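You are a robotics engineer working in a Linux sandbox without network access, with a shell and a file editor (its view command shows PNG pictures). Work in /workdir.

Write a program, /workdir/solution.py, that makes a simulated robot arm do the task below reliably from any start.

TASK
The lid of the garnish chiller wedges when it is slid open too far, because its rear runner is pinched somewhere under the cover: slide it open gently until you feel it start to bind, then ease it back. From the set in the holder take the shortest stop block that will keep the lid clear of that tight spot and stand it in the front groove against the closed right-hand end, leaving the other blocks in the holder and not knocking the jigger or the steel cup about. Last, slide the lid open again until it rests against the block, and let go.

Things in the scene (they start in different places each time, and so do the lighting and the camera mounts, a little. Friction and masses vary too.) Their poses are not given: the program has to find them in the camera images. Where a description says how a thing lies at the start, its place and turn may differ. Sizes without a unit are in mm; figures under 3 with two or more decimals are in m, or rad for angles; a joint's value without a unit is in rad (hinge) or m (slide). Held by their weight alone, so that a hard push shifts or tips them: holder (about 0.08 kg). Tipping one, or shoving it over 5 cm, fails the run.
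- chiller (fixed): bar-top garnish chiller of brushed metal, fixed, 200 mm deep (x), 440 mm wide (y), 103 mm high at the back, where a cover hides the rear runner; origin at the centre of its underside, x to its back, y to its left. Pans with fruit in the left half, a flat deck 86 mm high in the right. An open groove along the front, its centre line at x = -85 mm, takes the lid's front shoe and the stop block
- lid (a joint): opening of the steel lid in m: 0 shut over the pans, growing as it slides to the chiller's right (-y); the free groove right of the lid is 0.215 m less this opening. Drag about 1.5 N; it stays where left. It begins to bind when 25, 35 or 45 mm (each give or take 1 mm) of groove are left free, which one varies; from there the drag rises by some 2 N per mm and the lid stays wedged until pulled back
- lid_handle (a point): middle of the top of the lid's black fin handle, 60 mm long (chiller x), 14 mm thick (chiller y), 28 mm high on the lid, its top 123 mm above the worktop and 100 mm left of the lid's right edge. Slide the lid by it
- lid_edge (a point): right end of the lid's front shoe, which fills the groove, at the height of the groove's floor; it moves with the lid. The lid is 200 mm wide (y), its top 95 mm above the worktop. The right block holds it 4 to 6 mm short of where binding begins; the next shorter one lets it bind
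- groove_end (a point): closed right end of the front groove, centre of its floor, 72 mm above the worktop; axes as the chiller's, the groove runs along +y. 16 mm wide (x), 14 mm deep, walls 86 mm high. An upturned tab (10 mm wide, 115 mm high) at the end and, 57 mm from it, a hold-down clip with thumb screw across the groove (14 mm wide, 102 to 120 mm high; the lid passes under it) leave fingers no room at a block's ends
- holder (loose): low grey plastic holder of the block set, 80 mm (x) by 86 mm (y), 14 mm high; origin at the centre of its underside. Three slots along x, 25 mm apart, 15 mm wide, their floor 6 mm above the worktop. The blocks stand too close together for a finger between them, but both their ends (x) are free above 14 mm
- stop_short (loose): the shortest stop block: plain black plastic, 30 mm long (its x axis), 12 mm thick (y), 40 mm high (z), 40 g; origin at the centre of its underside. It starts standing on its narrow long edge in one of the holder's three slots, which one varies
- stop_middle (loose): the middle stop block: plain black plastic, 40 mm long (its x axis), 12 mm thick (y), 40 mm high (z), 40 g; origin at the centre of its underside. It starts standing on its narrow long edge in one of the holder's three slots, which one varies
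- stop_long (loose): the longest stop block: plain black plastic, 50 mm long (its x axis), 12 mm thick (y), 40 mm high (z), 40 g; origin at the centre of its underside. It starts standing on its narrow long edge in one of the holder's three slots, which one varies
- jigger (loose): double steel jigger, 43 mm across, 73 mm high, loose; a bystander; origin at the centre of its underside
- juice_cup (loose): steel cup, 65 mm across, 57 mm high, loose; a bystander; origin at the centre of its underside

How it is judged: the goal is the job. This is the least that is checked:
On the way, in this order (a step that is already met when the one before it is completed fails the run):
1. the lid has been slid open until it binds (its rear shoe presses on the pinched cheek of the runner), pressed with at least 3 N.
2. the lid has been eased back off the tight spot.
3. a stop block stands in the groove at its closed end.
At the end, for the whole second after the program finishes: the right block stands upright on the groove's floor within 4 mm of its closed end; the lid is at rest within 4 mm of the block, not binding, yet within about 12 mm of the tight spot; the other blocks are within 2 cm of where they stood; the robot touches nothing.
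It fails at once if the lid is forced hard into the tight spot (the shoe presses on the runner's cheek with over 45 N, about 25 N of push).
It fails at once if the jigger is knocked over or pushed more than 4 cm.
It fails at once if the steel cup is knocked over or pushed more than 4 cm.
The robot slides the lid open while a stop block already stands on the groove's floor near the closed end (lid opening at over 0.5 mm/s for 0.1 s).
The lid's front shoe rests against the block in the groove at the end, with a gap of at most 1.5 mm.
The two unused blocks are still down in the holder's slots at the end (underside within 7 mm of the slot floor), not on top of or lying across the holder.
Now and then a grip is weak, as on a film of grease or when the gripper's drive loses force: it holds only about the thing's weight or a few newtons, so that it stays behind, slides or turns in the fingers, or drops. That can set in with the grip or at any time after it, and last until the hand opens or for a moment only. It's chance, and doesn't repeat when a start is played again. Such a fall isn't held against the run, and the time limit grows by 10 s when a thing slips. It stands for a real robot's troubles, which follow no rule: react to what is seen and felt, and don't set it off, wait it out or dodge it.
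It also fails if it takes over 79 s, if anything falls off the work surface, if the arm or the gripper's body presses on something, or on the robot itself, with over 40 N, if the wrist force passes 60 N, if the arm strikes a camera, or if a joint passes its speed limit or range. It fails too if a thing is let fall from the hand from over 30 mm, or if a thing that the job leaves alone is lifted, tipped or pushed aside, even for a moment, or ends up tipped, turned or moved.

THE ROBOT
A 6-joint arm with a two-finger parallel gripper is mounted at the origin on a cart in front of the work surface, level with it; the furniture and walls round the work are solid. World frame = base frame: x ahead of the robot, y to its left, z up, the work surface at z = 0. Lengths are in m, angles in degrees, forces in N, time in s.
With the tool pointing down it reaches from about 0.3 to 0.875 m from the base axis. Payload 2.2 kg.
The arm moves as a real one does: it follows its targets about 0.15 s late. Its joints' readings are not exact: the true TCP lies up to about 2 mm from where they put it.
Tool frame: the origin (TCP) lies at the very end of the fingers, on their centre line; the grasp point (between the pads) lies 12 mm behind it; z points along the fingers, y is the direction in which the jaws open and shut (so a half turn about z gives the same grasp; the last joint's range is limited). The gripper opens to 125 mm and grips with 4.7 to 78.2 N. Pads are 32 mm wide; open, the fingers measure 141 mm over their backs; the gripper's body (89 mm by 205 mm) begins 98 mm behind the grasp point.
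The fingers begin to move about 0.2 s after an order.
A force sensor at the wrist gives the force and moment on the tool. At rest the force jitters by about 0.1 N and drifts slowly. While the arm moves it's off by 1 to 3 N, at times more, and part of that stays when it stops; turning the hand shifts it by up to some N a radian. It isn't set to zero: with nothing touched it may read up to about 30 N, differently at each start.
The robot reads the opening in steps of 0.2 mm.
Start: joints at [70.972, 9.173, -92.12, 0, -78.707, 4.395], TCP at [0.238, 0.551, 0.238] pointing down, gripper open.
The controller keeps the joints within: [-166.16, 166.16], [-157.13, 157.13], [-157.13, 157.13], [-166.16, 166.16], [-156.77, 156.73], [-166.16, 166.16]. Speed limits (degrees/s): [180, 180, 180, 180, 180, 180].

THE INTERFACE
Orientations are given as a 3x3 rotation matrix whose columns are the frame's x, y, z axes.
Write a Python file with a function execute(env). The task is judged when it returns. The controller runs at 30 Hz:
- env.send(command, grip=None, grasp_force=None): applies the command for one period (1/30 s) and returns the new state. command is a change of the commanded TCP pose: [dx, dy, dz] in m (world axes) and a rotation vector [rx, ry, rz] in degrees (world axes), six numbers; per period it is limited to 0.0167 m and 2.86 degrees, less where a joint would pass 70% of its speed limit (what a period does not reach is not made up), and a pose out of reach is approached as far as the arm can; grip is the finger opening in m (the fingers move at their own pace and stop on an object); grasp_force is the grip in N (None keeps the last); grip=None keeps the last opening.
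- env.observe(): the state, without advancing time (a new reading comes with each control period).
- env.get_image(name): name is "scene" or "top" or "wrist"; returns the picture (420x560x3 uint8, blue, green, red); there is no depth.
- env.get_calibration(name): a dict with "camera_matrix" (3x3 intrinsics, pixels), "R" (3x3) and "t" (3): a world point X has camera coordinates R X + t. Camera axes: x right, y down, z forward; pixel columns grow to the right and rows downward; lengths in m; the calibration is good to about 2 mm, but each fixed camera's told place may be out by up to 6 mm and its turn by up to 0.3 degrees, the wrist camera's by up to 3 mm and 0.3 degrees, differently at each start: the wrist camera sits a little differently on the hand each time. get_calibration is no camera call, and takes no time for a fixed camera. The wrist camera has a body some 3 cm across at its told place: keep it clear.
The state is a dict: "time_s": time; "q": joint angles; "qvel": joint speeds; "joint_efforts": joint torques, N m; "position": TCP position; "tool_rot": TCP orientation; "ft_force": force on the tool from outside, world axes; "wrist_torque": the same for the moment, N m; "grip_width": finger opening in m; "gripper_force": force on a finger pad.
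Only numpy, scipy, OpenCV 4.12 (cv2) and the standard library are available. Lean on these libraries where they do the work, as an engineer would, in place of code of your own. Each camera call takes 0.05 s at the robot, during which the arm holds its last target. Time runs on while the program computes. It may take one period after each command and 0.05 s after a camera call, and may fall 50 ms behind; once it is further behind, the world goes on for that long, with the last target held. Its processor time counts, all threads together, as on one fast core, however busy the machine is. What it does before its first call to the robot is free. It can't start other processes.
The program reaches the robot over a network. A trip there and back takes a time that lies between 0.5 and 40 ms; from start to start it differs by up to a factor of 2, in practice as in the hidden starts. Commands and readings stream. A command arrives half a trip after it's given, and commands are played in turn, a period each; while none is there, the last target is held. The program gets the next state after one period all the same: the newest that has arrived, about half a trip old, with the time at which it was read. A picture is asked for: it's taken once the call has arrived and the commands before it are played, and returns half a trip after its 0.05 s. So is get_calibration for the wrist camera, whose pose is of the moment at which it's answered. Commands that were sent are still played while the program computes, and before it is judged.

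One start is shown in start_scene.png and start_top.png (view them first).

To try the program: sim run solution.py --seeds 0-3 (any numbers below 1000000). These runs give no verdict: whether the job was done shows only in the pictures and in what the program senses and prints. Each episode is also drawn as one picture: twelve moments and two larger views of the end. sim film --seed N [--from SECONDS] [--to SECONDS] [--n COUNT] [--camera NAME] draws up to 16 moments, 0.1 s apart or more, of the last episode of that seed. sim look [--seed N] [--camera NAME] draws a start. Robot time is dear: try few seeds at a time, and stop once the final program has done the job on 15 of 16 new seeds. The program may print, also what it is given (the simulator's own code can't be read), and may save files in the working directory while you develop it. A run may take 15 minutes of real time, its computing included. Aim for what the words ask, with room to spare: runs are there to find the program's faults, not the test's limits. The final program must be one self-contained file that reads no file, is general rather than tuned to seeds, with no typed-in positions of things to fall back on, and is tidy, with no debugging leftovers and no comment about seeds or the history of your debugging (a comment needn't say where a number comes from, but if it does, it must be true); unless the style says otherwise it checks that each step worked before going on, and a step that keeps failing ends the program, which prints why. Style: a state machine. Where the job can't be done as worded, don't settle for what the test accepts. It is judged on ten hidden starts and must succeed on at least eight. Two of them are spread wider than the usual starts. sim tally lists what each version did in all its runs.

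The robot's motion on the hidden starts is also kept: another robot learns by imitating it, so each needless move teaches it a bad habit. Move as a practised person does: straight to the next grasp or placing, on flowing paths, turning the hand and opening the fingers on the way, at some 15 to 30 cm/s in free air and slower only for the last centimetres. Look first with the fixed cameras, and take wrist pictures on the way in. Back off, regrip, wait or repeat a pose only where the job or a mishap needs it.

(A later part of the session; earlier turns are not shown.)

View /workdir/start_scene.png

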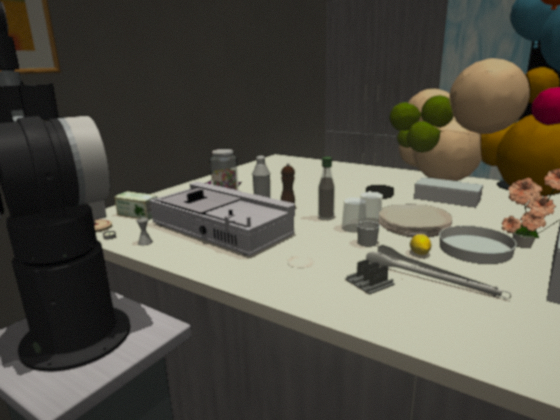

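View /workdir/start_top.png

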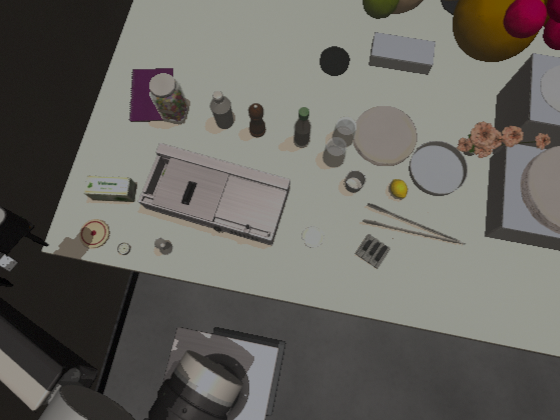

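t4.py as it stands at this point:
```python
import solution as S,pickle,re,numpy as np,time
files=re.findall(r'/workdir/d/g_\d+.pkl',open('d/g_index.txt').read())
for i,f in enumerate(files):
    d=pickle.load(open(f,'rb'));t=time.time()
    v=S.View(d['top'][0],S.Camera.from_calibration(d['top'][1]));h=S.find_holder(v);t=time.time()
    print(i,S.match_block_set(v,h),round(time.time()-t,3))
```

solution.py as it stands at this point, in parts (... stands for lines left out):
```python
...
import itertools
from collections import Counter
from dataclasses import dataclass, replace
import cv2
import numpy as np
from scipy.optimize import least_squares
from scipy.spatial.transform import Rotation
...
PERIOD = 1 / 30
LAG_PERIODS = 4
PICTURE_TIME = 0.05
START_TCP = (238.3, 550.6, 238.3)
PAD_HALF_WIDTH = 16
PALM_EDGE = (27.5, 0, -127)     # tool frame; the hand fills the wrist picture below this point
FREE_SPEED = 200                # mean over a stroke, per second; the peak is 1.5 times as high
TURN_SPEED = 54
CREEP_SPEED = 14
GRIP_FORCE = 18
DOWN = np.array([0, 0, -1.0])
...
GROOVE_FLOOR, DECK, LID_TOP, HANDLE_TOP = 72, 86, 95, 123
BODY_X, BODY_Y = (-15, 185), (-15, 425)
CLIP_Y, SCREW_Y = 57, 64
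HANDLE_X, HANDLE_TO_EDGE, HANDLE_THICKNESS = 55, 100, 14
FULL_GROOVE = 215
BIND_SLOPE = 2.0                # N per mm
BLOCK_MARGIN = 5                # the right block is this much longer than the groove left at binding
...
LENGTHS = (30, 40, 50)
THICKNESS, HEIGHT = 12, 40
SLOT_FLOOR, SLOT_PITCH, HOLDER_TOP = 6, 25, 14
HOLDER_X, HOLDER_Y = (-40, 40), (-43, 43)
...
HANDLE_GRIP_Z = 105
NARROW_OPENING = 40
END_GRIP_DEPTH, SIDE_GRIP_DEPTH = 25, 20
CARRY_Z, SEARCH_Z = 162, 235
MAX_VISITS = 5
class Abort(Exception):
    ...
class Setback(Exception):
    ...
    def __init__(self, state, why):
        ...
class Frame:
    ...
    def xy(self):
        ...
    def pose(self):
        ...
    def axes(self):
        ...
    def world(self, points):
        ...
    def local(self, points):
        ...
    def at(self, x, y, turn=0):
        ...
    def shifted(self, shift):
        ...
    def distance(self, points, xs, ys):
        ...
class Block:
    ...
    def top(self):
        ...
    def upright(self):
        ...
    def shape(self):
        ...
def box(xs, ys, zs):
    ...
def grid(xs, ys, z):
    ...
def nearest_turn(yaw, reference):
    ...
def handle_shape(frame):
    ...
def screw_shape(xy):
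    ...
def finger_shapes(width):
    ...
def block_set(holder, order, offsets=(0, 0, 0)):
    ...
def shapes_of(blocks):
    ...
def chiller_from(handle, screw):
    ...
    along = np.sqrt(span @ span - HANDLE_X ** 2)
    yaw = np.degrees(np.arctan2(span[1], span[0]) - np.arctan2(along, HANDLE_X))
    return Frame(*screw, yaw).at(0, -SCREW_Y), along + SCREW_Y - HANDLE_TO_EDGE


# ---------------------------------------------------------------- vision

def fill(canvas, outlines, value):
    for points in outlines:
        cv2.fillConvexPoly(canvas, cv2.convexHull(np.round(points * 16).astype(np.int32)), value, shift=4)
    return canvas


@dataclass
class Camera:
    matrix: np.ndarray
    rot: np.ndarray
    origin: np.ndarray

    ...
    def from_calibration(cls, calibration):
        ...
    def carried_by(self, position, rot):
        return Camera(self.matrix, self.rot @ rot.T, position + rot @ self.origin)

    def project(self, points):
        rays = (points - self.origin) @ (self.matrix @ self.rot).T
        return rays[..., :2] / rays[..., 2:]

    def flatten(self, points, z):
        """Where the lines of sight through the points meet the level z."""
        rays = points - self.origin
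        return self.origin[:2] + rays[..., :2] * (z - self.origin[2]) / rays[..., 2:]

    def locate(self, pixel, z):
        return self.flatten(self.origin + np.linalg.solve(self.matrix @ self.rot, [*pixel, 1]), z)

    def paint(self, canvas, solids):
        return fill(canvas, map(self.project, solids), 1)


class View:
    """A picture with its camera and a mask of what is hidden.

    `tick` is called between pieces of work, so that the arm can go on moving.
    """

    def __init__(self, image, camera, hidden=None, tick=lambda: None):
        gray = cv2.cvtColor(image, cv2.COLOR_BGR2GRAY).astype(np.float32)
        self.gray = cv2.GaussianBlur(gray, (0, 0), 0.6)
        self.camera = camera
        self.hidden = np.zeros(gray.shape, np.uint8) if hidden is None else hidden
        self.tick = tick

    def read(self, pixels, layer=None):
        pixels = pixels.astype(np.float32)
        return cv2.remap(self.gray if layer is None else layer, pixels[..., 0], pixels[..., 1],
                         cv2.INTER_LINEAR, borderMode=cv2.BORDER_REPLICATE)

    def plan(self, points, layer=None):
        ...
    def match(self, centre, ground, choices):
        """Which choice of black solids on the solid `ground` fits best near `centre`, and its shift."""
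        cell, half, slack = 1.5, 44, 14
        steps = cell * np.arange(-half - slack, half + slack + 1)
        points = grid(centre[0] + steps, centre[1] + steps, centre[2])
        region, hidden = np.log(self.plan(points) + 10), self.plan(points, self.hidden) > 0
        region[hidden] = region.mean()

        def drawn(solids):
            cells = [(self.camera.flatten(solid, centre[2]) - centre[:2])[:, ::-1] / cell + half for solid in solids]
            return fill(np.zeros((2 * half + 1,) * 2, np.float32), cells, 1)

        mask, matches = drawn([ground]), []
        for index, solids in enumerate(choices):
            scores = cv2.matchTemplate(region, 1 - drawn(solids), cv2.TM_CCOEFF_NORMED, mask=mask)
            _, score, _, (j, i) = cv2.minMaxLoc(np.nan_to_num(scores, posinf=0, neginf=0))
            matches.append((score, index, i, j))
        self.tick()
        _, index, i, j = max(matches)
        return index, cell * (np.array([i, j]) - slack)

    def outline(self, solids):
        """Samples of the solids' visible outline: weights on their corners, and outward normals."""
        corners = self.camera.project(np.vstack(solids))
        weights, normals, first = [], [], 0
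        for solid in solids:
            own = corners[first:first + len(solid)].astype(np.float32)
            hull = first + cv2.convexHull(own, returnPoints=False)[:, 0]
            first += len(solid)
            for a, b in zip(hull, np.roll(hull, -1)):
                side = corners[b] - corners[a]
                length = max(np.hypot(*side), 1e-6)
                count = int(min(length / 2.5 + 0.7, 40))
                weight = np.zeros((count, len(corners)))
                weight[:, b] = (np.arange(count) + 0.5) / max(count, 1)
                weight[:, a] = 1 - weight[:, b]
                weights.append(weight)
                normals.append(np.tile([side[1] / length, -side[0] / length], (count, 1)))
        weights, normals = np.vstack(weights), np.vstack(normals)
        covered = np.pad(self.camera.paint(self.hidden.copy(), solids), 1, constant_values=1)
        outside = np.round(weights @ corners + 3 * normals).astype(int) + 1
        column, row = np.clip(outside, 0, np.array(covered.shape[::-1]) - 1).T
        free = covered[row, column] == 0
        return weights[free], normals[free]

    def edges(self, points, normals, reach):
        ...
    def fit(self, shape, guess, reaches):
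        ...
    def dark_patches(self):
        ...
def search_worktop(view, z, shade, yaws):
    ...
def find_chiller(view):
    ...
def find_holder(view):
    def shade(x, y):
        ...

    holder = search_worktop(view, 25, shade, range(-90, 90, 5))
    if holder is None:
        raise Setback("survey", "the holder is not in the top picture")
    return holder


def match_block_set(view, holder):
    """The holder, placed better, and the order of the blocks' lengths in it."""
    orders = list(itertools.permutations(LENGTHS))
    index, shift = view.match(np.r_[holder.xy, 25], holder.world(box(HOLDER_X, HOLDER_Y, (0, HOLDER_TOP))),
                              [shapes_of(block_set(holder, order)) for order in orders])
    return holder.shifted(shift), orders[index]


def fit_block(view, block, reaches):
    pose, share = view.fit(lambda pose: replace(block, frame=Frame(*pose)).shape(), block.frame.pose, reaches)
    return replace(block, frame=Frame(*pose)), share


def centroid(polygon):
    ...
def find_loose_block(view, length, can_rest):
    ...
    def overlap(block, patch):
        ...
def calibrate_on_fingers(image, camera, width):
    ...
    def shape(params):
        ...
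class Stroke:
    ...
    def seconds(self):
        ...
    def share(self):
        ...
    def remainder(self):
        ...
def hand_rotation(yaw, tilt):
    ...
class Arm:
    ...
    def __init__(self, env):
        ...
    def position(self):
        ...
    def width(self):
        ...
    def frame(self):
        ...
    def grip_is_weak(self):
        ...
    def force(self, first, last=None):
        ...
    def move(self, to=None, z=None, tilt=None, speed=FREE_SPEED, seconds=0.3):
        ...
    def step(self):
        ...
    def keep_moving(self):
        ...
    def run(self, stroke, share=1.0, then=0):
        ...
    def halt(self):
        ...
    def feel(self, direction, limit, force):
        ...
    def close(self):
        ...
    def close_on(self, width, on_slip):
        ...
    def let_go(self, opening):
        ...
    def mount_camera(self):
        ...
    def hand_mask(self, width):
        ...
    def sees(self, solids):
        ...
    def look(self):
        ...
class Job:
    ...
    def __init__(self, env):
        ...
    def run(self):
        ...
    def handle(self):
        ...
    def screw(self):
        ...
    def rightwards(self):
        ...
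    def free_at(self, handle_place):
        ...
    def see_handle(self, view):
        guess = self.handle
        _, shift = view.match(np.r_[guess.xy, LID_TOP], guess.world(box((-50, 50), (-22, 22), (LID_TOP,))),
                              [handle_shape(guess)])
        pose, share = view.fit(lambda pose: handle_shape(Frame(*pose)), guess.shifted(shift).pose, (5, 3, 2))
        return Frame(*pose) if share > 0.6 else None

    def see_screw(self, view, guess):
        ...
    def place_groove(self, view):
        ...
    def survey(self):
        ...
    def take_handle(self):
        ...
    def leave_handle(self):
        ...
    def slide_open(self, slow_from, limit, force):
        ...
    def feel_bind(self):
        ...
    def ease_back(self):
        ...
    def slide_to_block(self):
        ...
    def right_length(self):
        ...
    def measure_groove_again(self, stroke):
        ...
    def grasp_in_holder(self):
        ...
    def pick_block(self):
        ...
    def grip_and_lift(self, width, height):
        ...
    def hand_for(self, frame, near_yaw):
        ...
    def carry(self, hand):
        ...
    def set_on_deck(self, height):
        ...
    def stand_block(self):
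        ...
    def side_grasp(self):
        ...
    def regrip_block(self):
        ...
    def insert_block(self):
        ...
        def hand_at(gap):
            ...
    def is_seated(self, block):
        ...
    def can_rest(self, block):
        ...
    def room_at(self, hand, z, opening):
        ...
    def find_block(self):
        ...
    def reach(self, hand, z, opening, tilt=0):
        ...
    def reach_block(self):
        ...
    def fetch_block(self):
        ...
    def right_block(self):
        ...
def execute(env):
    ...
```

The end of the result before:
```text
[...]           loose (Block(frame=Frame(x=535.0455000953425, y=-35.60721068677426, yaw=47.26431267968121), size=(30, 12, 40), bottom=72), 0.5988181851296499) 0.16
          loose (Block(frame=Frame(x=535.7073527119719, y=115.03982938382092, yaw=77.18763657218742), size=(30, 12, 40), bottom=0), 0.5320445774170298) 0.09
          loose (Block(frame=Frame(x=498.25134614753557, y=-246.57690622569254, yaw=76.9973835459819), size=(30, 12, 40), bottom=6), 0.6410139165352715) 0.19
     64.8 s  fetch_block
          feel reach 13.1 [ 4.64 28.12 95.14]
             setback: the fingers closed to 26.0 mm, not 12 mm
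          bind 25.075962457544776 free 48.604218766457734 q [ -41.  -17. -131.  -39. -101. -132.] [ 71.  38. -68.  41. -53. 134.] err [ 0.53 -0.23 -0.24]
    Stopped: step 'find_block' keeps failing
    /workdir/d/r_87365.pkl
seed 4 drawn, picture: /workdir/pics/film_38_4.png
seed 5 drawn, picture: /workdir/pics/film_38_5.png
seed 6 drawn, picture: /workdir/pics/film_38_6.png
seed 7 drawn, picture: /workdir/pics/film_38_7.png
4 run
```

```bash
cd /workdir; cat > t5.py <<'E'
import solution as S,pickle,sys,numpy as np,cv2
o=[]
for n in sys.argv[1:]:
    log,pics,views,cal=pickle.load(open(f'd/r_{n}.pkl','rb'))
    k,K,R,c,h=[v for v in views if v[3][1]<-100][0]
    im=pics[k][1][110:330,170:410]
    o.append((cv2.resize(im,None,fx=3,fy=3,interpolation=cv2.INTER_CUBIC)/255.)**.6*255)
    print(pics[k][1][150:300:4,300].mean(1).round())
while len(o)%2:o.append(o[0]*0)
cv2.imwrite('m.png',np.vstack([np.hstack(o[i:i+2]) for i in range(0,len(o),2)]).astype(np.uint8))
E
python3 t5.py 87365 47163 78497 8088
```

View /workdir/m.png

```text
[ 53.  34.   4.  23.  22.  14.  18.  72.  66.  42.  32.  14.  21.   5.
   0.   0.  25.  80.  76.  78.  71.  78.  58.  74.  78.  79.  86.  92.
  91.  93.  93.  90.  85. 102.  74.  98.  72.  72.]
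[111.  89.  71.  21.  44.  37.  34.  21.  91. 105.  45.  29.  37.  28.
  42.  30.  32.  78.  91.  12.  18.  25.  10.  19.  19.  10.  41.  96.
 110. 113. 116. 113. 112. 113. 111. 115. 115. 114.]
[120. 112.  99.  99.  98.  97.  87.  54.  51.  54.  46.  23.  33.  17.
  18.  21.  17.  18.  55.  29.  13.  21.  15.  19.  20.  23.  28.  57.
  32.  27.  16.  15.  27.  23.  23.  91. 120. 116.]
[ 95.  66.  93.  68.  15.  19.  20.  28.  28.  24.  89.  92.  66.   2.
  21.  11.   7.   8.   7.  19.  52.   6.   8.  23.   8.  14.   3.   3.
  18.  92.  94.  95. 101. 104. 103. 101. 101. 100.]
```

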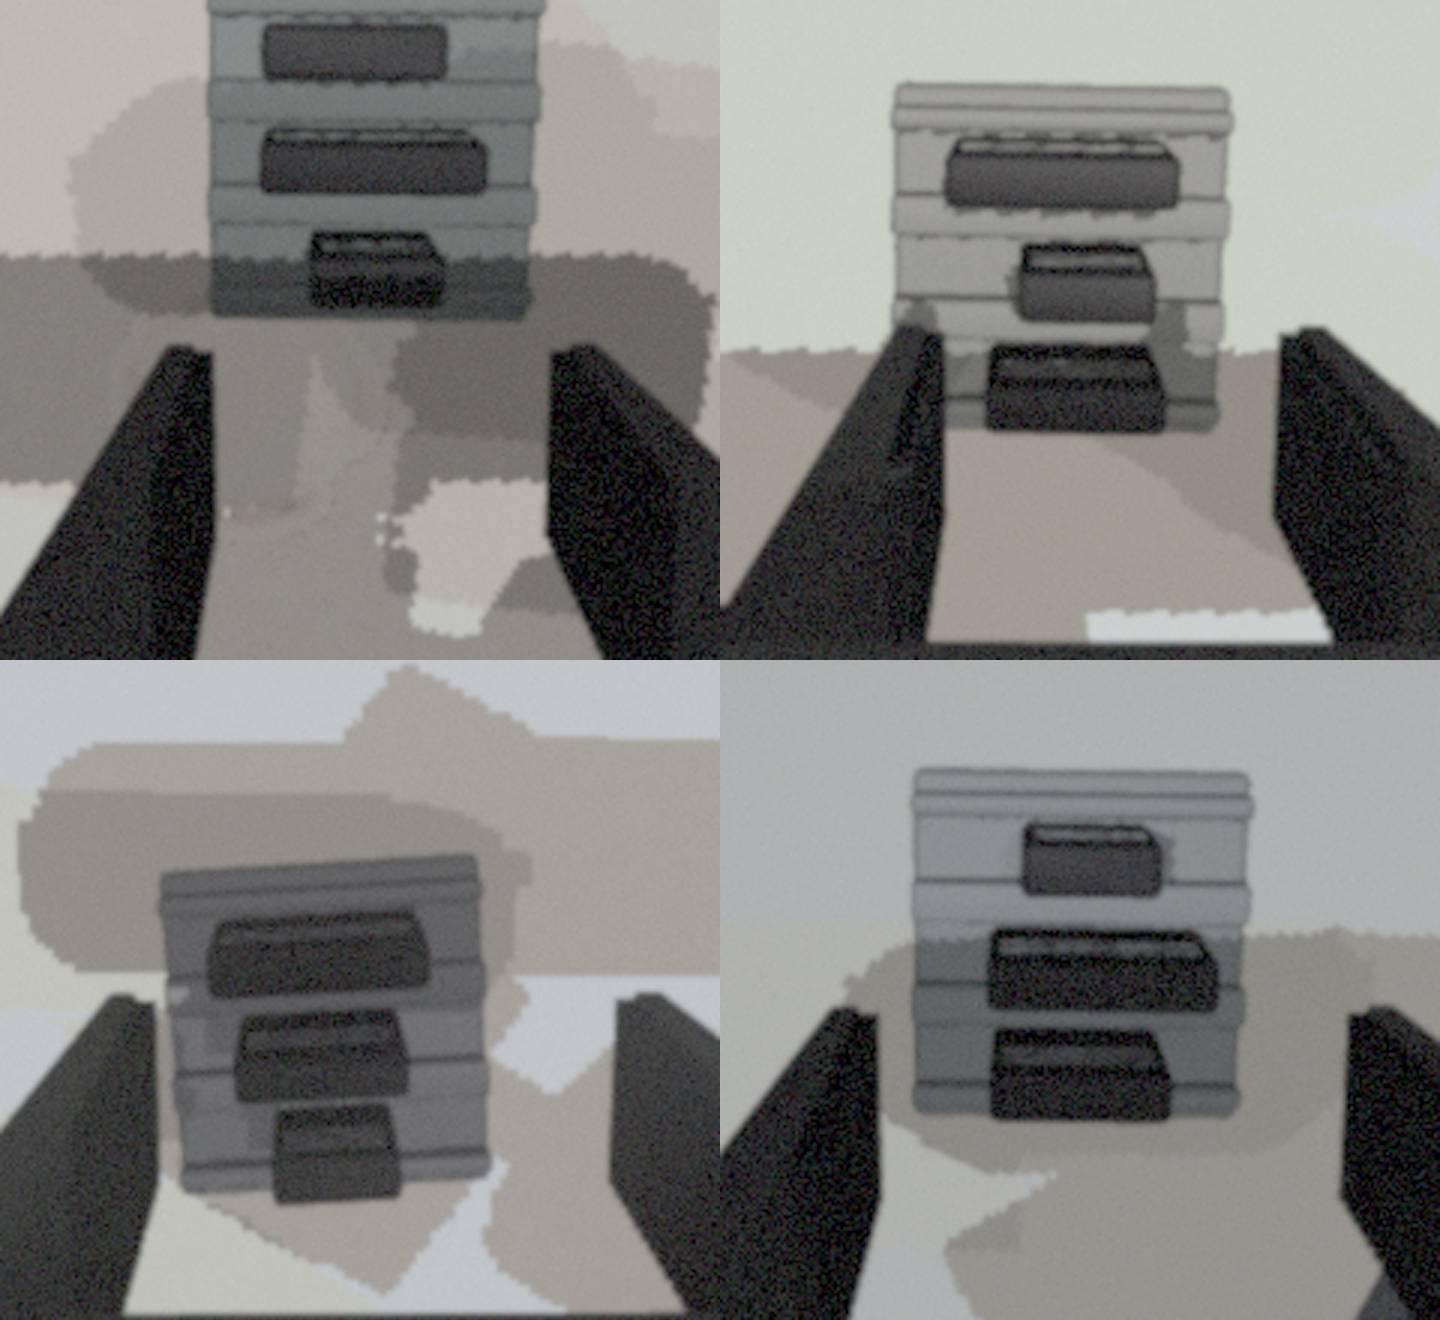

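```bash
cd /workdir; cat > ed.py <<'E'
class Ed:
    def __init__(s,f='solution.py'): s.f=f;s.s=open(f).read()
    def rep(s,a,b):
        assert s.s.count(a)==1,(s.s.count(a),a)
        s.s=s.s.replace(a,b)
    def cut(s,a,b,new):
        assert s.s.count(a)==1,(s.s.count(a),a)
        i=s.s.index(a);j=s.s.index(b,i);s.s=s.s[:i]+new+s.s[j:]
    def save(s): open(s.f,'w').write(s.s)
E
python3 - <<'E'
from ed import Ed
e=Ed()
e.rep("""        region[hidden] = region.mean()
""","""        region[hidden] = region.mean()
        region -= cv2.GaussianBlur(region, (0, 0), 10)      # evens out broad shadows
""")
e.rep('''def fit_block(view''','''def fit_block_set(view, holder):
    """The holder, its blocks and the quality of the fit. The blocks' ends decide their order."""
    def blocks(params, order):
        return block_set(Frame(*params[:3]), order, params[3:] - params[3:].mean())

    fits = {}
    for order in itertools.permutations(LENGTHS):
        fits[order] = view.fit(lambda params: shapes_of(blocks(params, order)), np.r_[holder.pose, 0, 0, 0], (8, 4, 2))
    order = max(fits, key=lambda order: fits[order][1])
    params, share = fits[order]
    return Frame(*params[:3]), blocks(params, order), share


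def fit_block(view''')
e.cut("def match_block_set","def fit_block_set",'''def match_block_set(view, holder):
    """The holder, placed better, and its blocks in their likeliest order."""
    orders = list(itertools.permutations(LENGTHS))
    index, shift = view.match(np.r_[holder.xy, 25], holder.world(box(HOLDER_X, HOLDER_Y, (0, HOLDER_TOP))),
                              [shapes_of(block_set(holder, order)) for order in orders])
    return holder.shifted(shift), block_set(holder.shifted(shift), orders[index])


''')
e.save()
E
cat > t6.py <<'E'
import solution as S,pickle,sys,numpy as np,cv2,glob,time
np.set_printoptions(precision=2,suppress=True,legacy='1.25',linewidth=170)
rng=np.random.default_rng(0)
for f in sorted(glob.glob('d/r_*.pkl')):
    log,pics,views,cal=pickle.load(open(f,'rb'))
    top=S.View(pics[0][1],S.Camera.from_calibration(cal['top']));h,b=S.match_block_set(top,S.find_holder(top))
    vs=[v for v in views if 290<v[3][2]<365 and np.linalg.norm(v[3][:2]-h.xy)<110 and abs(v[2][0,0])>.6]
    if not vs: continue
    k,K,R,c,hid=vs[0];v=S.View(pics[k][1],S.Camera(K,R,c),hid)
    out=[];fit=S.View.fit
    def F(*a): r=fit(*a);out.append(r[1]);return r
    S.View.fit=F
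    t=time.time();h2,_=S.match_block_set(v,h);t1=time.time();H,B,s=S.fit_block_set(v,h2);t2=time.time()
    S.View.fit=fit
    dev=[]
    for i in range(12):
        g=S.Frame(*(H.pose+rng.uniform(-1,1,3)*[16,16,5]));H3,B3,s3=S.fit_block_set(v,S.match_block_set(v,g)[0])
        dev.append(np.r_[abs(H3.pose-H.pose),[x.size for x in B3]!=[x.size for x in B],s-s3])
    print(f,[x.size[0] for x in b],[x.size[0] for x in B],np.sort(out)[::-1][:3],np.max(dev,0),round(t1-t,3),round(t2-t1,3))
log=pickle.load(open('d/r_87365.pkl','rb'))[0]
print([(round(s['time_s'],1),int(abs(s['qvel']).argmax())) for c,g,s in log if abs(s['qvel']).max()>115][::4])
E
python3 t6.py
```

```text
d/r_36594.pkl [50, 40, 30] [30, 50, 40] [0.8  0.79 0.76] [ 3.23 10.14  0.35  1.    0.36] 0.021 0.068
d/r_45590.pkl [30, 50, 40] [30, 50, 40] [0.98 0.86 0.82] [0.02 0.   0.01 0.   0.01] 0.023 0.058
d/r_47163.pkl [50, 30, 40] [50, 30, 40] [0.85 0.8  0.72] [3.35 0.55 0.36 1.   0.06] 0.022 0.059
d/r_49626.pkl [50, 30, 40] [50, 30, 40] [0.96 0.85 0.81] [0.   0.   0.02 0.   0.  ] 0.022 0.062
d/r_75857.pkl [30, 50, 40] [30, 50, 40] [0.87 0.74 0.71] [0.01 0.01 0.03 0.   0.01] 0.021 0.056
d/r_78497.pkl [50, 40, 30] [50, 40, 30] [0.97 0.81 0.79] [0.01 0.   0.03 0.   0.01] 0.019 0.045
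d/r_8088.pkl [30, 50, 40] [30, 50, 40] [0.97 0.83 0.82] [0.   0.   0.02 0.   0.  ] 0.02 0.045
d/r_87365.pkl [40, 50, 30] [40, 30, 50] [0.71 0.67 0.67] [6.91 1.63 0.12 1.   0.01] 0.02 0.045
[(21.7, 5), (21.8, 5), (21.9, 5)]
```

```bash
cd /workdir; cat > t7.py <<'E'
import solution as S,pickle,sys,numpy as np,cv2,glob,time
o=[]
for n,order in (('36594',(40,50,30)),('47163',(50,30,40)),('87365',(40,50,30)),('75857',(30,50,40))):
    log,pics,views,cal=pickle.load(open(f'd/r_{n}.pkl','rb'))
    top=S.View(pics[0][1],S.Camera.from_calibration(cal['top']));h,b=S.match_block_set(top,S.find_holder(top))
    vs=[v for v in views if 290<v[3][2]<365 and np.linalg.norm(v[3][:2]-h.xy)<110 and abs(v[2][0,0])>.6]
    k,K,R,c,hid=vs[0];v=S.View(pics[k][1],S.Camera(K,R,c),hid)
    h2,b2=S.match_block_set(v,h)
    bl=lambda p:S.shapes_of(S.block_set(S.Frame(*p[:3]),order,p[3:]-p[3:].mean()))
    p,s=v.fit(bl,np.r_[h2.pose,0,0,0],(8,4,2));print(p,s)
    x,y=(v.camera.project(np.r_[h2.xy,25])-70).astype(int)
    im=((cv2.resize(pics[k][1][y:y+140,x:x+140],None,fx=5,fy=5,interpolation=cv2.INTER_CUBIC)/255.)**.6*255).astype(np.uint8)
    for sol,col in ((S.shapes_of(b2),(255,0,0)),(bl(p),(0,0,255))):
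        for q in sol: cv2.polylines(im,[cv2.convexHull(((v.camera.project(q)-[x,y]+.5)*5).astype(np.int32))],True,col,1)
    w,nn=v.outline(bl(p));pt=w@v.camera.project(np.vstack(bl(p)));off,cl=v.edges(pt,nn,4)
    for a in ((pt+off[:,None]*nn-[x,y]+.5)*5)[cl].astype(int): cv2.circle(im,tuple(map(int,a)),2,(0,255,0),-1)
    o.append(im)
cv2.imwrite('m.png',np.vstack([np.hstack(o[i:i+2]) for i in range(0,len(o),2)]).astype(np.uint8))
E
python3 t7.py
```

View /workdir/m.png

```text
[ 471.70519836 -280.42417884  -19.18888399    5.01985161   -2.51420853
   -2.17656042] 0.7609756097560976
[ 413.86837004 -437.4951881   -10.03508873    3.07084206   -2.42872344
   -0.56551101] 0.8537735849056604
[ 471.86467899 -259.13843402  -14.88217173   -3.67979824    2.80824605
    0.80179343] 0.6666666666666666
[ 5.20449857e+02 -2.97162173e+02  9.41426149e+00 -2.82176913e+00
  2.81753766e-02  2.78692718e+00] 0.868020304568528
```

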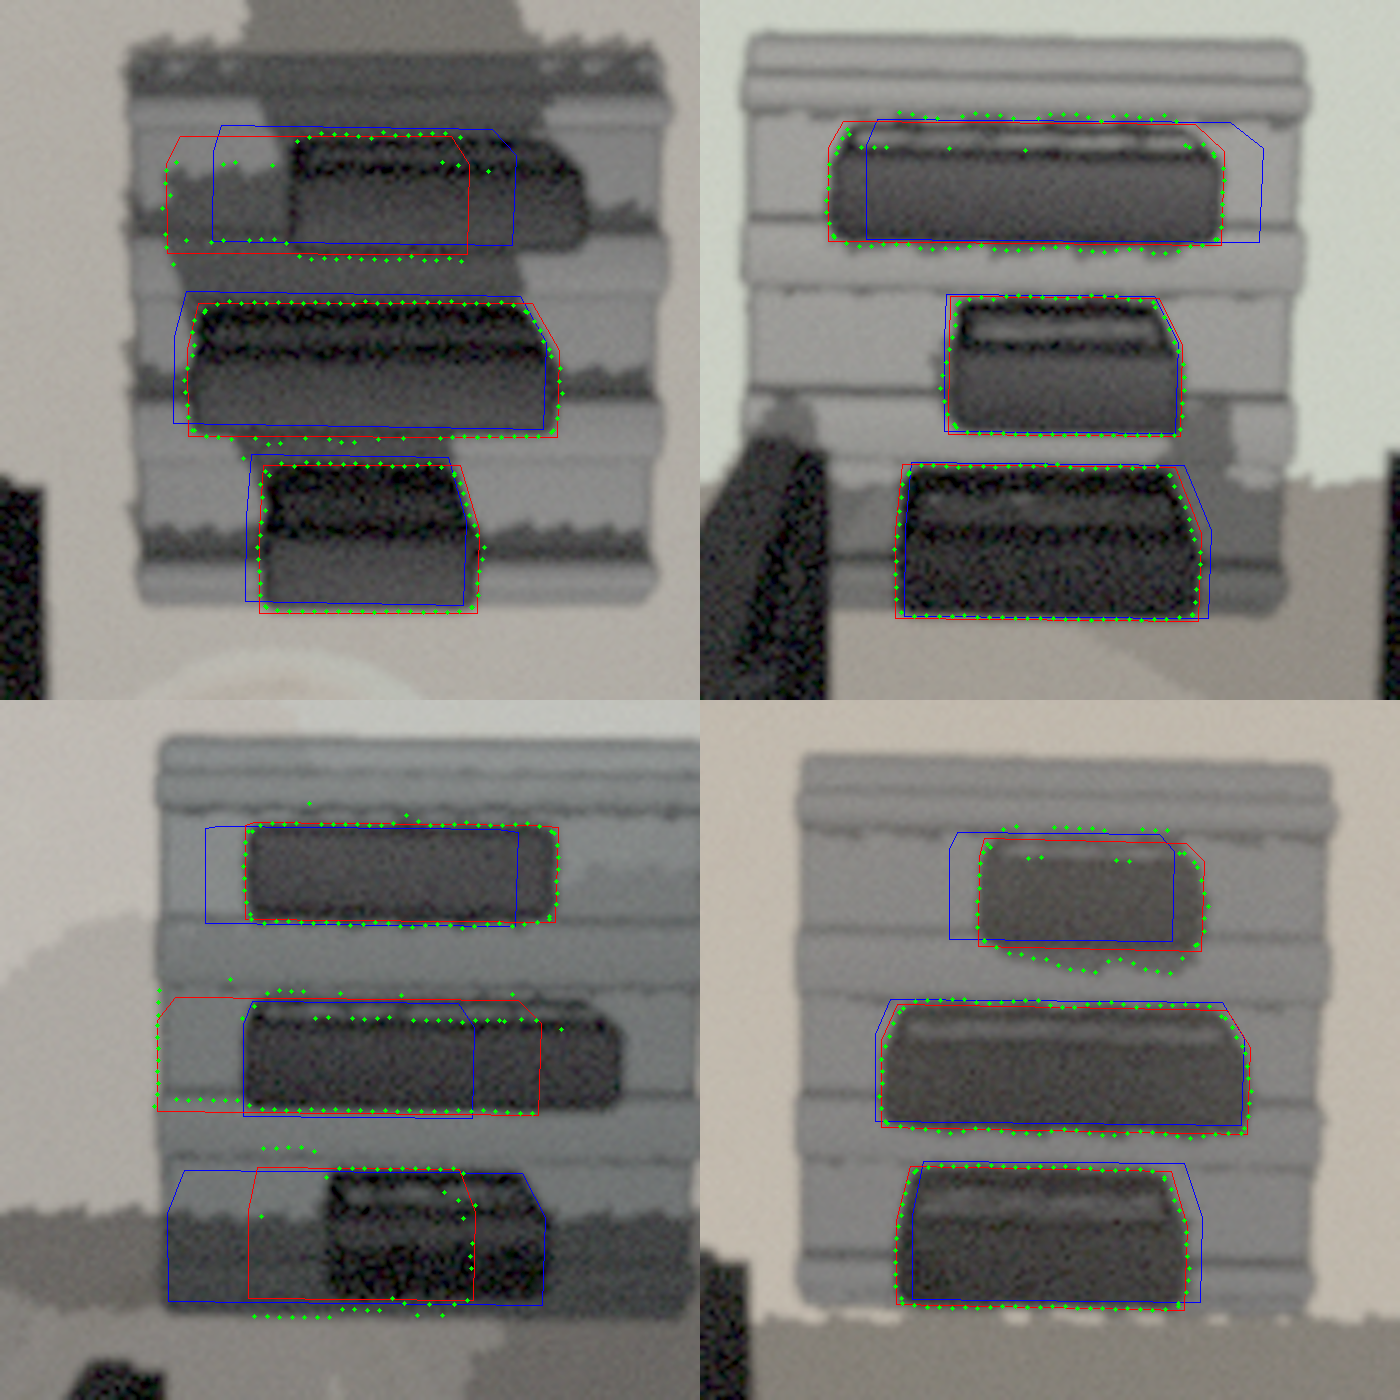

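```bash
cd /workdir; python3 - <<'E'
from ed import Ed
e=Ed()
e.cut("    def read(self","    def outline(",'''    def read(self, pixels):
        pixels = pixels.astype(np.float32)
        return cv2.remap(self.gray, pixels[..., 0], pixels[..., 1], cv2.INTER_LINEAR,
                         borderMode=cv2.BORDER_REPLICATE)

    def plan(self, points):
        return self.read(self.camera.project(points))

    def evidence(self, solids, shifts):
        """For each level shift of the dark solids, how much of their outline lies on edges.

        Contrast counts only up to a limit, so that a short strong edge, such as a shadow's,
        cannot outweigh a whole outline.
        """
        weights, normals = self.outline(solids)
        if len(weights) == 0:
            return np.zeros(len(shifts))
        corners = np.vstack(solids)
        centre = corners.mean(0)
        moves = self.camera.project(centre + np.pad(shifts, ((0, 0), (0, 1)))) - self.camera.project(centre)
        points = (weights @ self.camera.project(corners) + moves[:, None]).astype(np.float32)
        outside, inside = (cv2.remap(self.shade, points + (side * normals).astype(np.float32), None, cv2.INTER_LINEAR,
                                     borderMode=cv2.BORDER_REPLICATE) for side in (1.5, -1.5))
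        return np.nansum(np.clip(outside - inside, -0.1, 0.4), axis=1)

    def search(self, shapes, guess, turns):
        """The frame near `guess` where the outlines of the groups of solids shapes(frame) fit best."""
        shifts = grid(*[np.arange(-19.5, 20, 1.5)] * 2, 0).reshape(-1, 3)[:, :2]
        scores = []
        for turn in turns:
            scores.append(sum(self.evidence(solids, shifts) for solids in shapes(guess.at(0, 0, turn))))
        self.tick()
        turn, shift = np.unravel_index(np.argmax(scores), np.shape(scores))
        return guess.at(0, 0, turns[turn]).shifted(shifts[shift])

''')
e.rep("""        self.tick = tick
""","""        self.shade = np.where(self.hidden, np.nan, np.log(self.gray + 10)).astype(np.float32)
        self.tick = tick
""")
e.cut("def match_block_set","def fit_block(view",'''def match_block_set(view, guess):
    """The holder near `guess`, the order of the blocks' lengths, and their offsets along the slots."""
    def shapes(frame):
        return [frame.world(box(HOLDER_X, HOLDER_Y, (0, SLOT_FLOOR + 2)))], shapes_of(block_set(frame, (40, 40, 40)))

    holder = view.search(shapes, guess, np.arange(-6, 7, 2))
    places = grid(np.arange(-10, 10.1, 0.5), np.arange(-1, 1.1, 0.5), 0).reshape(-1, 3)[:, :2]
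    best = {}
    for length in LENGTHS:
        for slot, block in enumerate(block_set(holder, [length] * 3)):
            scores = view.evidence(block.shape(), places @ holder.axes)
            best[slot, length] = scores.max(), places[scores.argmax(), 0]
    view.tick()
    order = max(itertools.permutations(LENGTHS), key=lambda order: sum(best[key][0] for key in enumerate(order)))
    return holder, order, np.array([best[key][1] for key in enumerate(order)])


def fit_block_set(view, guess):
    """The holder near `guess`, its blocks finely placed, and the quality of the fit."""
    holder, order, offsets = match_block_set(view, guess)

    def blocks(params):
        return block_set(holder.at(0, *params[:2]), order, params[2:])

    params, share = view.fit(lambda params: shapes_of(blocks(params)), np.r_[0, 0, offsets], (3, 2))
    return holder.at(0, *params[:2]), blocks(params), share


''')
e.rep('''def fill(canvas, outlines, value):
    for points in outlines:
        cv2.fillConvexPoly(canvas, cv2.convexHull(np.round(points * 16).astype(np.int32)), value, shift=4)
    return canvas


''','')
e.cut("    def flatten(","class View",'''    def locate(self, pixel, z):
        """Where the line of sight through a pixel meets the level z."""
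        ray = np.linalg.solve(self.matrix @ self.rot, [*pixel, 1])
        return self.origin[:2] + ray[:2] * (z - self.origin[2]) / ray[2]

    def paint(self, mask, solids):
        for solid in solids:
            cv2.fillConvexPoly(mask, cv2.convexHull(np.round(self.project(solid) * 16).astype(np.int32)), 1, shift=4)
        return mask


''')
e.cut("        guess = self.handle\n","        return Frame(*pose) if share > 0.6",'''        guess = view.search(lambda frame: [handle_shape(frame)], self.handle, (-2, 0, 2))
        pose, share = view.fit(lambda pose: handle_shape(Frame(*pose)), guess.pose, (4, 2))
''')
e.save()
E
cat > t6.py <<'E'
import solution as S,pickle,sys,numpy as np,cv2,glob,time,re,itertools,os
np.set_printoptions(precision=2,suppress=True,legacy='1.25',linewidth=170)
rng=np.random.default_rng(0)
ev=S.View.evidence;rec=[]
def EV(*a): r=ev(*a);rec.append(r.max());return r
S.View.evidence=EV
def margin():
    m=np.array(rec[-9:]).reshape(3,3);s=sorted(sum(m[l,k] for k,l in enumerate(p)) for p in itertools.permutations(range(3)));return round(s[-1]-s[-2],1),round(s[-1],1)
if len(sys.argv)>1 and sys.argv[1]=='top':
  for i,f in enumerate(re.findall(r'/workdir/d/g_\d+.pkl',open('d/g_index.txt').read())):
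    d=pickle.load(open(f,'rb'));v=S.View(d['top'][0],S.Camera.from_calibration(d['top'][1]));h=S.find_holder(v)
    r=S.match_block_set(v,h);print(i,r[0].pose-h.pose,r[1:],margin())
o=[]
for f in sorted(glob.glob('d/r_*.pkl'),key=os.path.getmtime):
    log,pics,views,cal=pickle.load(open(f,'rb'))
    top=S.View(pics[0][1],S.Camera.from_calibration(cal['top']));h,b,_=S.match_block_set(top,S.find_holder(top));mt=margin()
    vs=[v for v in views if 290<v[3][2]<365 and np.linalg.norm(v[3][:2]-h.xy)<110 and abs(v[2][0,0])>.6]
    if not vs: continue
    k,K,R,c,hid=vs[0];v=S.View(pics[k][1],S.Camera(K,R,c),hid)
    t=time.time();H,B,s=S.fit_block_set(v,h);t=time.time()-t;m=margin()
    dev=[]
    for i in range(6):
        g=S.Frame(*(H.pose+rng.uniform(-1,1,3)*[16,16,5]));H3,B3,s3=S.fit_block_set(v,g)
        dev.append(np.r_[np.max([abs(x.frame.pose-y.frame.pose) for x,y in zip(B,B3)],0),[x.size for x in B3]!=[x.size for x in B]])
    print(f,b,mt,tuple(x.size[0] for x in B),m,round(s,2),H.pose-h.pose,np.array([H.local(x.frame.xy)[0] for x in B]),np.max(dev,0),round(t,3))
    x,y=(v.camera.project(np.r_[H.xy,25])-75).astype(int)
    im=((cv2.resize(pics[k][1][y:y+150,x:x+150],None,fx=2,fy=2,interpolation=cv2.INTER_CUBIC)/255.)**.6*255).astype(np.uint8)
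    for q in S.shapes_of(B): cv2.polylines(im,[cv2.convexHull(((v.camera.project(q)-[x,y]+.5)*2).astype(np.int32))],True,(0,0,255),1)
    o.append(im)
o=o[-30:]
while len(o)%6:o.append(o[0]*0)
cv2.imwrite('m.png',np.vstack([np.hstack(o[i:i+6]) for i in range(0,len(o),6)]))
E
python3 t6.py top
```

View /workdir/m.png

```text
0 [ 3.  0. -6.] ((30, 50, 40), array([-2., -2., -7.])) (0.3, 19.6)
1 [ 3. -3. -6.] ((30, 40, 50), array([-5. , -1.5,  1. ])) (0.0, 19.2)
2 [ 6.   1.5 -2. ] ((40, 50, 30), array([-8.5, -2. , -2.5])) (0.1, 19.2)
3 [ 4.5 -1.5  2. ] ((40, 30, 50), array([ 0.5, -2.5,  3. ])) (0.1, 20.8)
4 [3. 0. 6.] ((50, 40, 30), array([-4.5, -2.5, -3. ])) (0.2, 20.0)
5 [ 4.5 -3.  -4. ] ((50, 30, 40), array([-2.5, -9. , -8.5])) (0.1, 20.0)
6 [ 3.  -1.5 -2. ] ((30, 50, 40), array([ 0.5, -4.5, -1.5])) (1.1, 20.0)
7 [ 4.5 -3.   0. ] ((40, 50, 30), array([ 1.5, -4.5, -5. ])) (0.2, 19.6)
8 [ 0.  -1.5  0. ] ((40, 30, 50), array([-0.5, -3. , -6. ])) (0.0, 19.6)
9 [ 6.  -1.5 -2. ] ((40, 30, 50), array([ 0. , -1. ,  0.5])) (0.0, 21.6)
10 [ 3. -3.  2.] ((40, 30, 50), array([ 0. , -4.5,  0. ])) (0.9, 19.2)
11 [ 6.  -1.5  0. ] ((30, 40, 50), array([ 4. ,  0.5, -1.5])) (0.1, 19.9)
12 [ 4.5 -3.  -2. ] ((30, 40, 50), array([-5.5, -0.5, -2. ])) (0.3, 21.2)
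13 [ 3.  -1.5  0. ] ((50, 30, 40), array([-2.,  6.,  2.])) (1.1, 19.9)
14 [ 3.   1.5 -2. ] ((30, 50, 40), array([-5. , -2.5, -9. ])) (0.2, 20.4)
15 [ 1.5 -1.5 -2. ] ((30, 50, 40), array([6.5, 2.5, 2. ])) (1.1, 18.5)
16 [ 4.5 -1.5 -4. ] ((30, 50, 40), array([-6., -3., -7.])) (0.1, 19.2)
17 [ 6.  -1.5  4. ] ((50, 40, 30), array([-8. , -2.5,  1.5])) (1.0, 20.2)
18 [ 7.5  0.  -4. ] ((40, 30, 50), array([ -4.5,  -4. , -10. ])) (0.0, 19.2)
19 [ 7.5 -4.5  0. ] ((30, 50, 40), array([-2.5, -3.5, -5.5])) (0.0, 21.5)
20 [ 3. -3.  2.] ((50, 30, 40), array([-8.5, -1.5,  0.5])) (0.6, 17.8)
21 [ 3. -3. -4.] ((30, 50, 40), array([0.5, 0.5, 0. ])) (0.8, 17.7)
22 [ 4.5  0.  -4. ] ((40, 50, 30), array([-5.5, -5.5, -3. ])) (0.0, 20.4)
23 [ 4.5 -1.5  2. ] ((30, 50, 40), array([ 2. , -0.5, -9. ])) (0.5, 20.4)
d/r_45590.pkl (30, 50, 40) (0.3, 19.6) (30, 50, 40) (9.1, 79.5) 0.98 [-2.95 -1.33  5.02] [-0.64  2.24 -0.99] [0.02 0.01 0.02 0.  ] 0.073
d/r_75857.pkl (30, 40, 50) (0.0, 19.2) (30, 50, 40) (10.9, 71.4) 0.87 [ 7.36 -8.02  5.38] [-3.72 -0.93  1.82] [0.04 0.01 0.06 0.  ] 0.069
d/r_49626.pkl (40, 30, 50) (0.1, 20.8) (50, 30, 40) (10.3, 81.4) 0.96 [3.01 5.98 0.47] [-3.6  -3.49 -0.19] [0.03 0.02 0.03 0.  ] 0.069
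d/r_36594.pkl (40, 50, 30) (0.1, 19.2) (40, 50, 30) (8.6, 72.0) 0.9 [-7.3  -2.44  2.81] [-3.35  4.8   5.14] [0.01 0.01 0.03 0.  ] 0.084
d/r_78497.pkl (50, 40, 30) (0.2, 20.0) (50, 40, 30) (13.5, 83.2) 0.97 [ 9.03 -3.37 -2.2 ] [ 0.95  1.61 -0.5 ] [0.02 0.   0.03 0.  ] 0.075
d/r_8088.pkl (30, 50, 40) (1.1, 20.0) (30, 50, 40) (10.9, 84.8) 0.96 [0.19 1.09 1.11] [-0.7  -3.75  0.33] [0.01 0.   0.02 0.  ] 0.085
d/r_47163.pkl (50, 30, 40) (0.1, 20.0) (50, 30, 40) (11.7, 82.9) 0.84 [ 2.92 -1.96  3.92] [ 0.46 -5.04 -3.16] [0.02 0.02 0.05 0.  ] 0.065
d/r_87365.pkl (40, 50, 30) (0.2, 19.6) (40, 50, 30) (11.0, 79.8) 0.88 [-1.34 -0.91  0.7 ] [ 5.07  0.77 -0.12] [0.01 0.02 0.08 0.  ] 0.08
```

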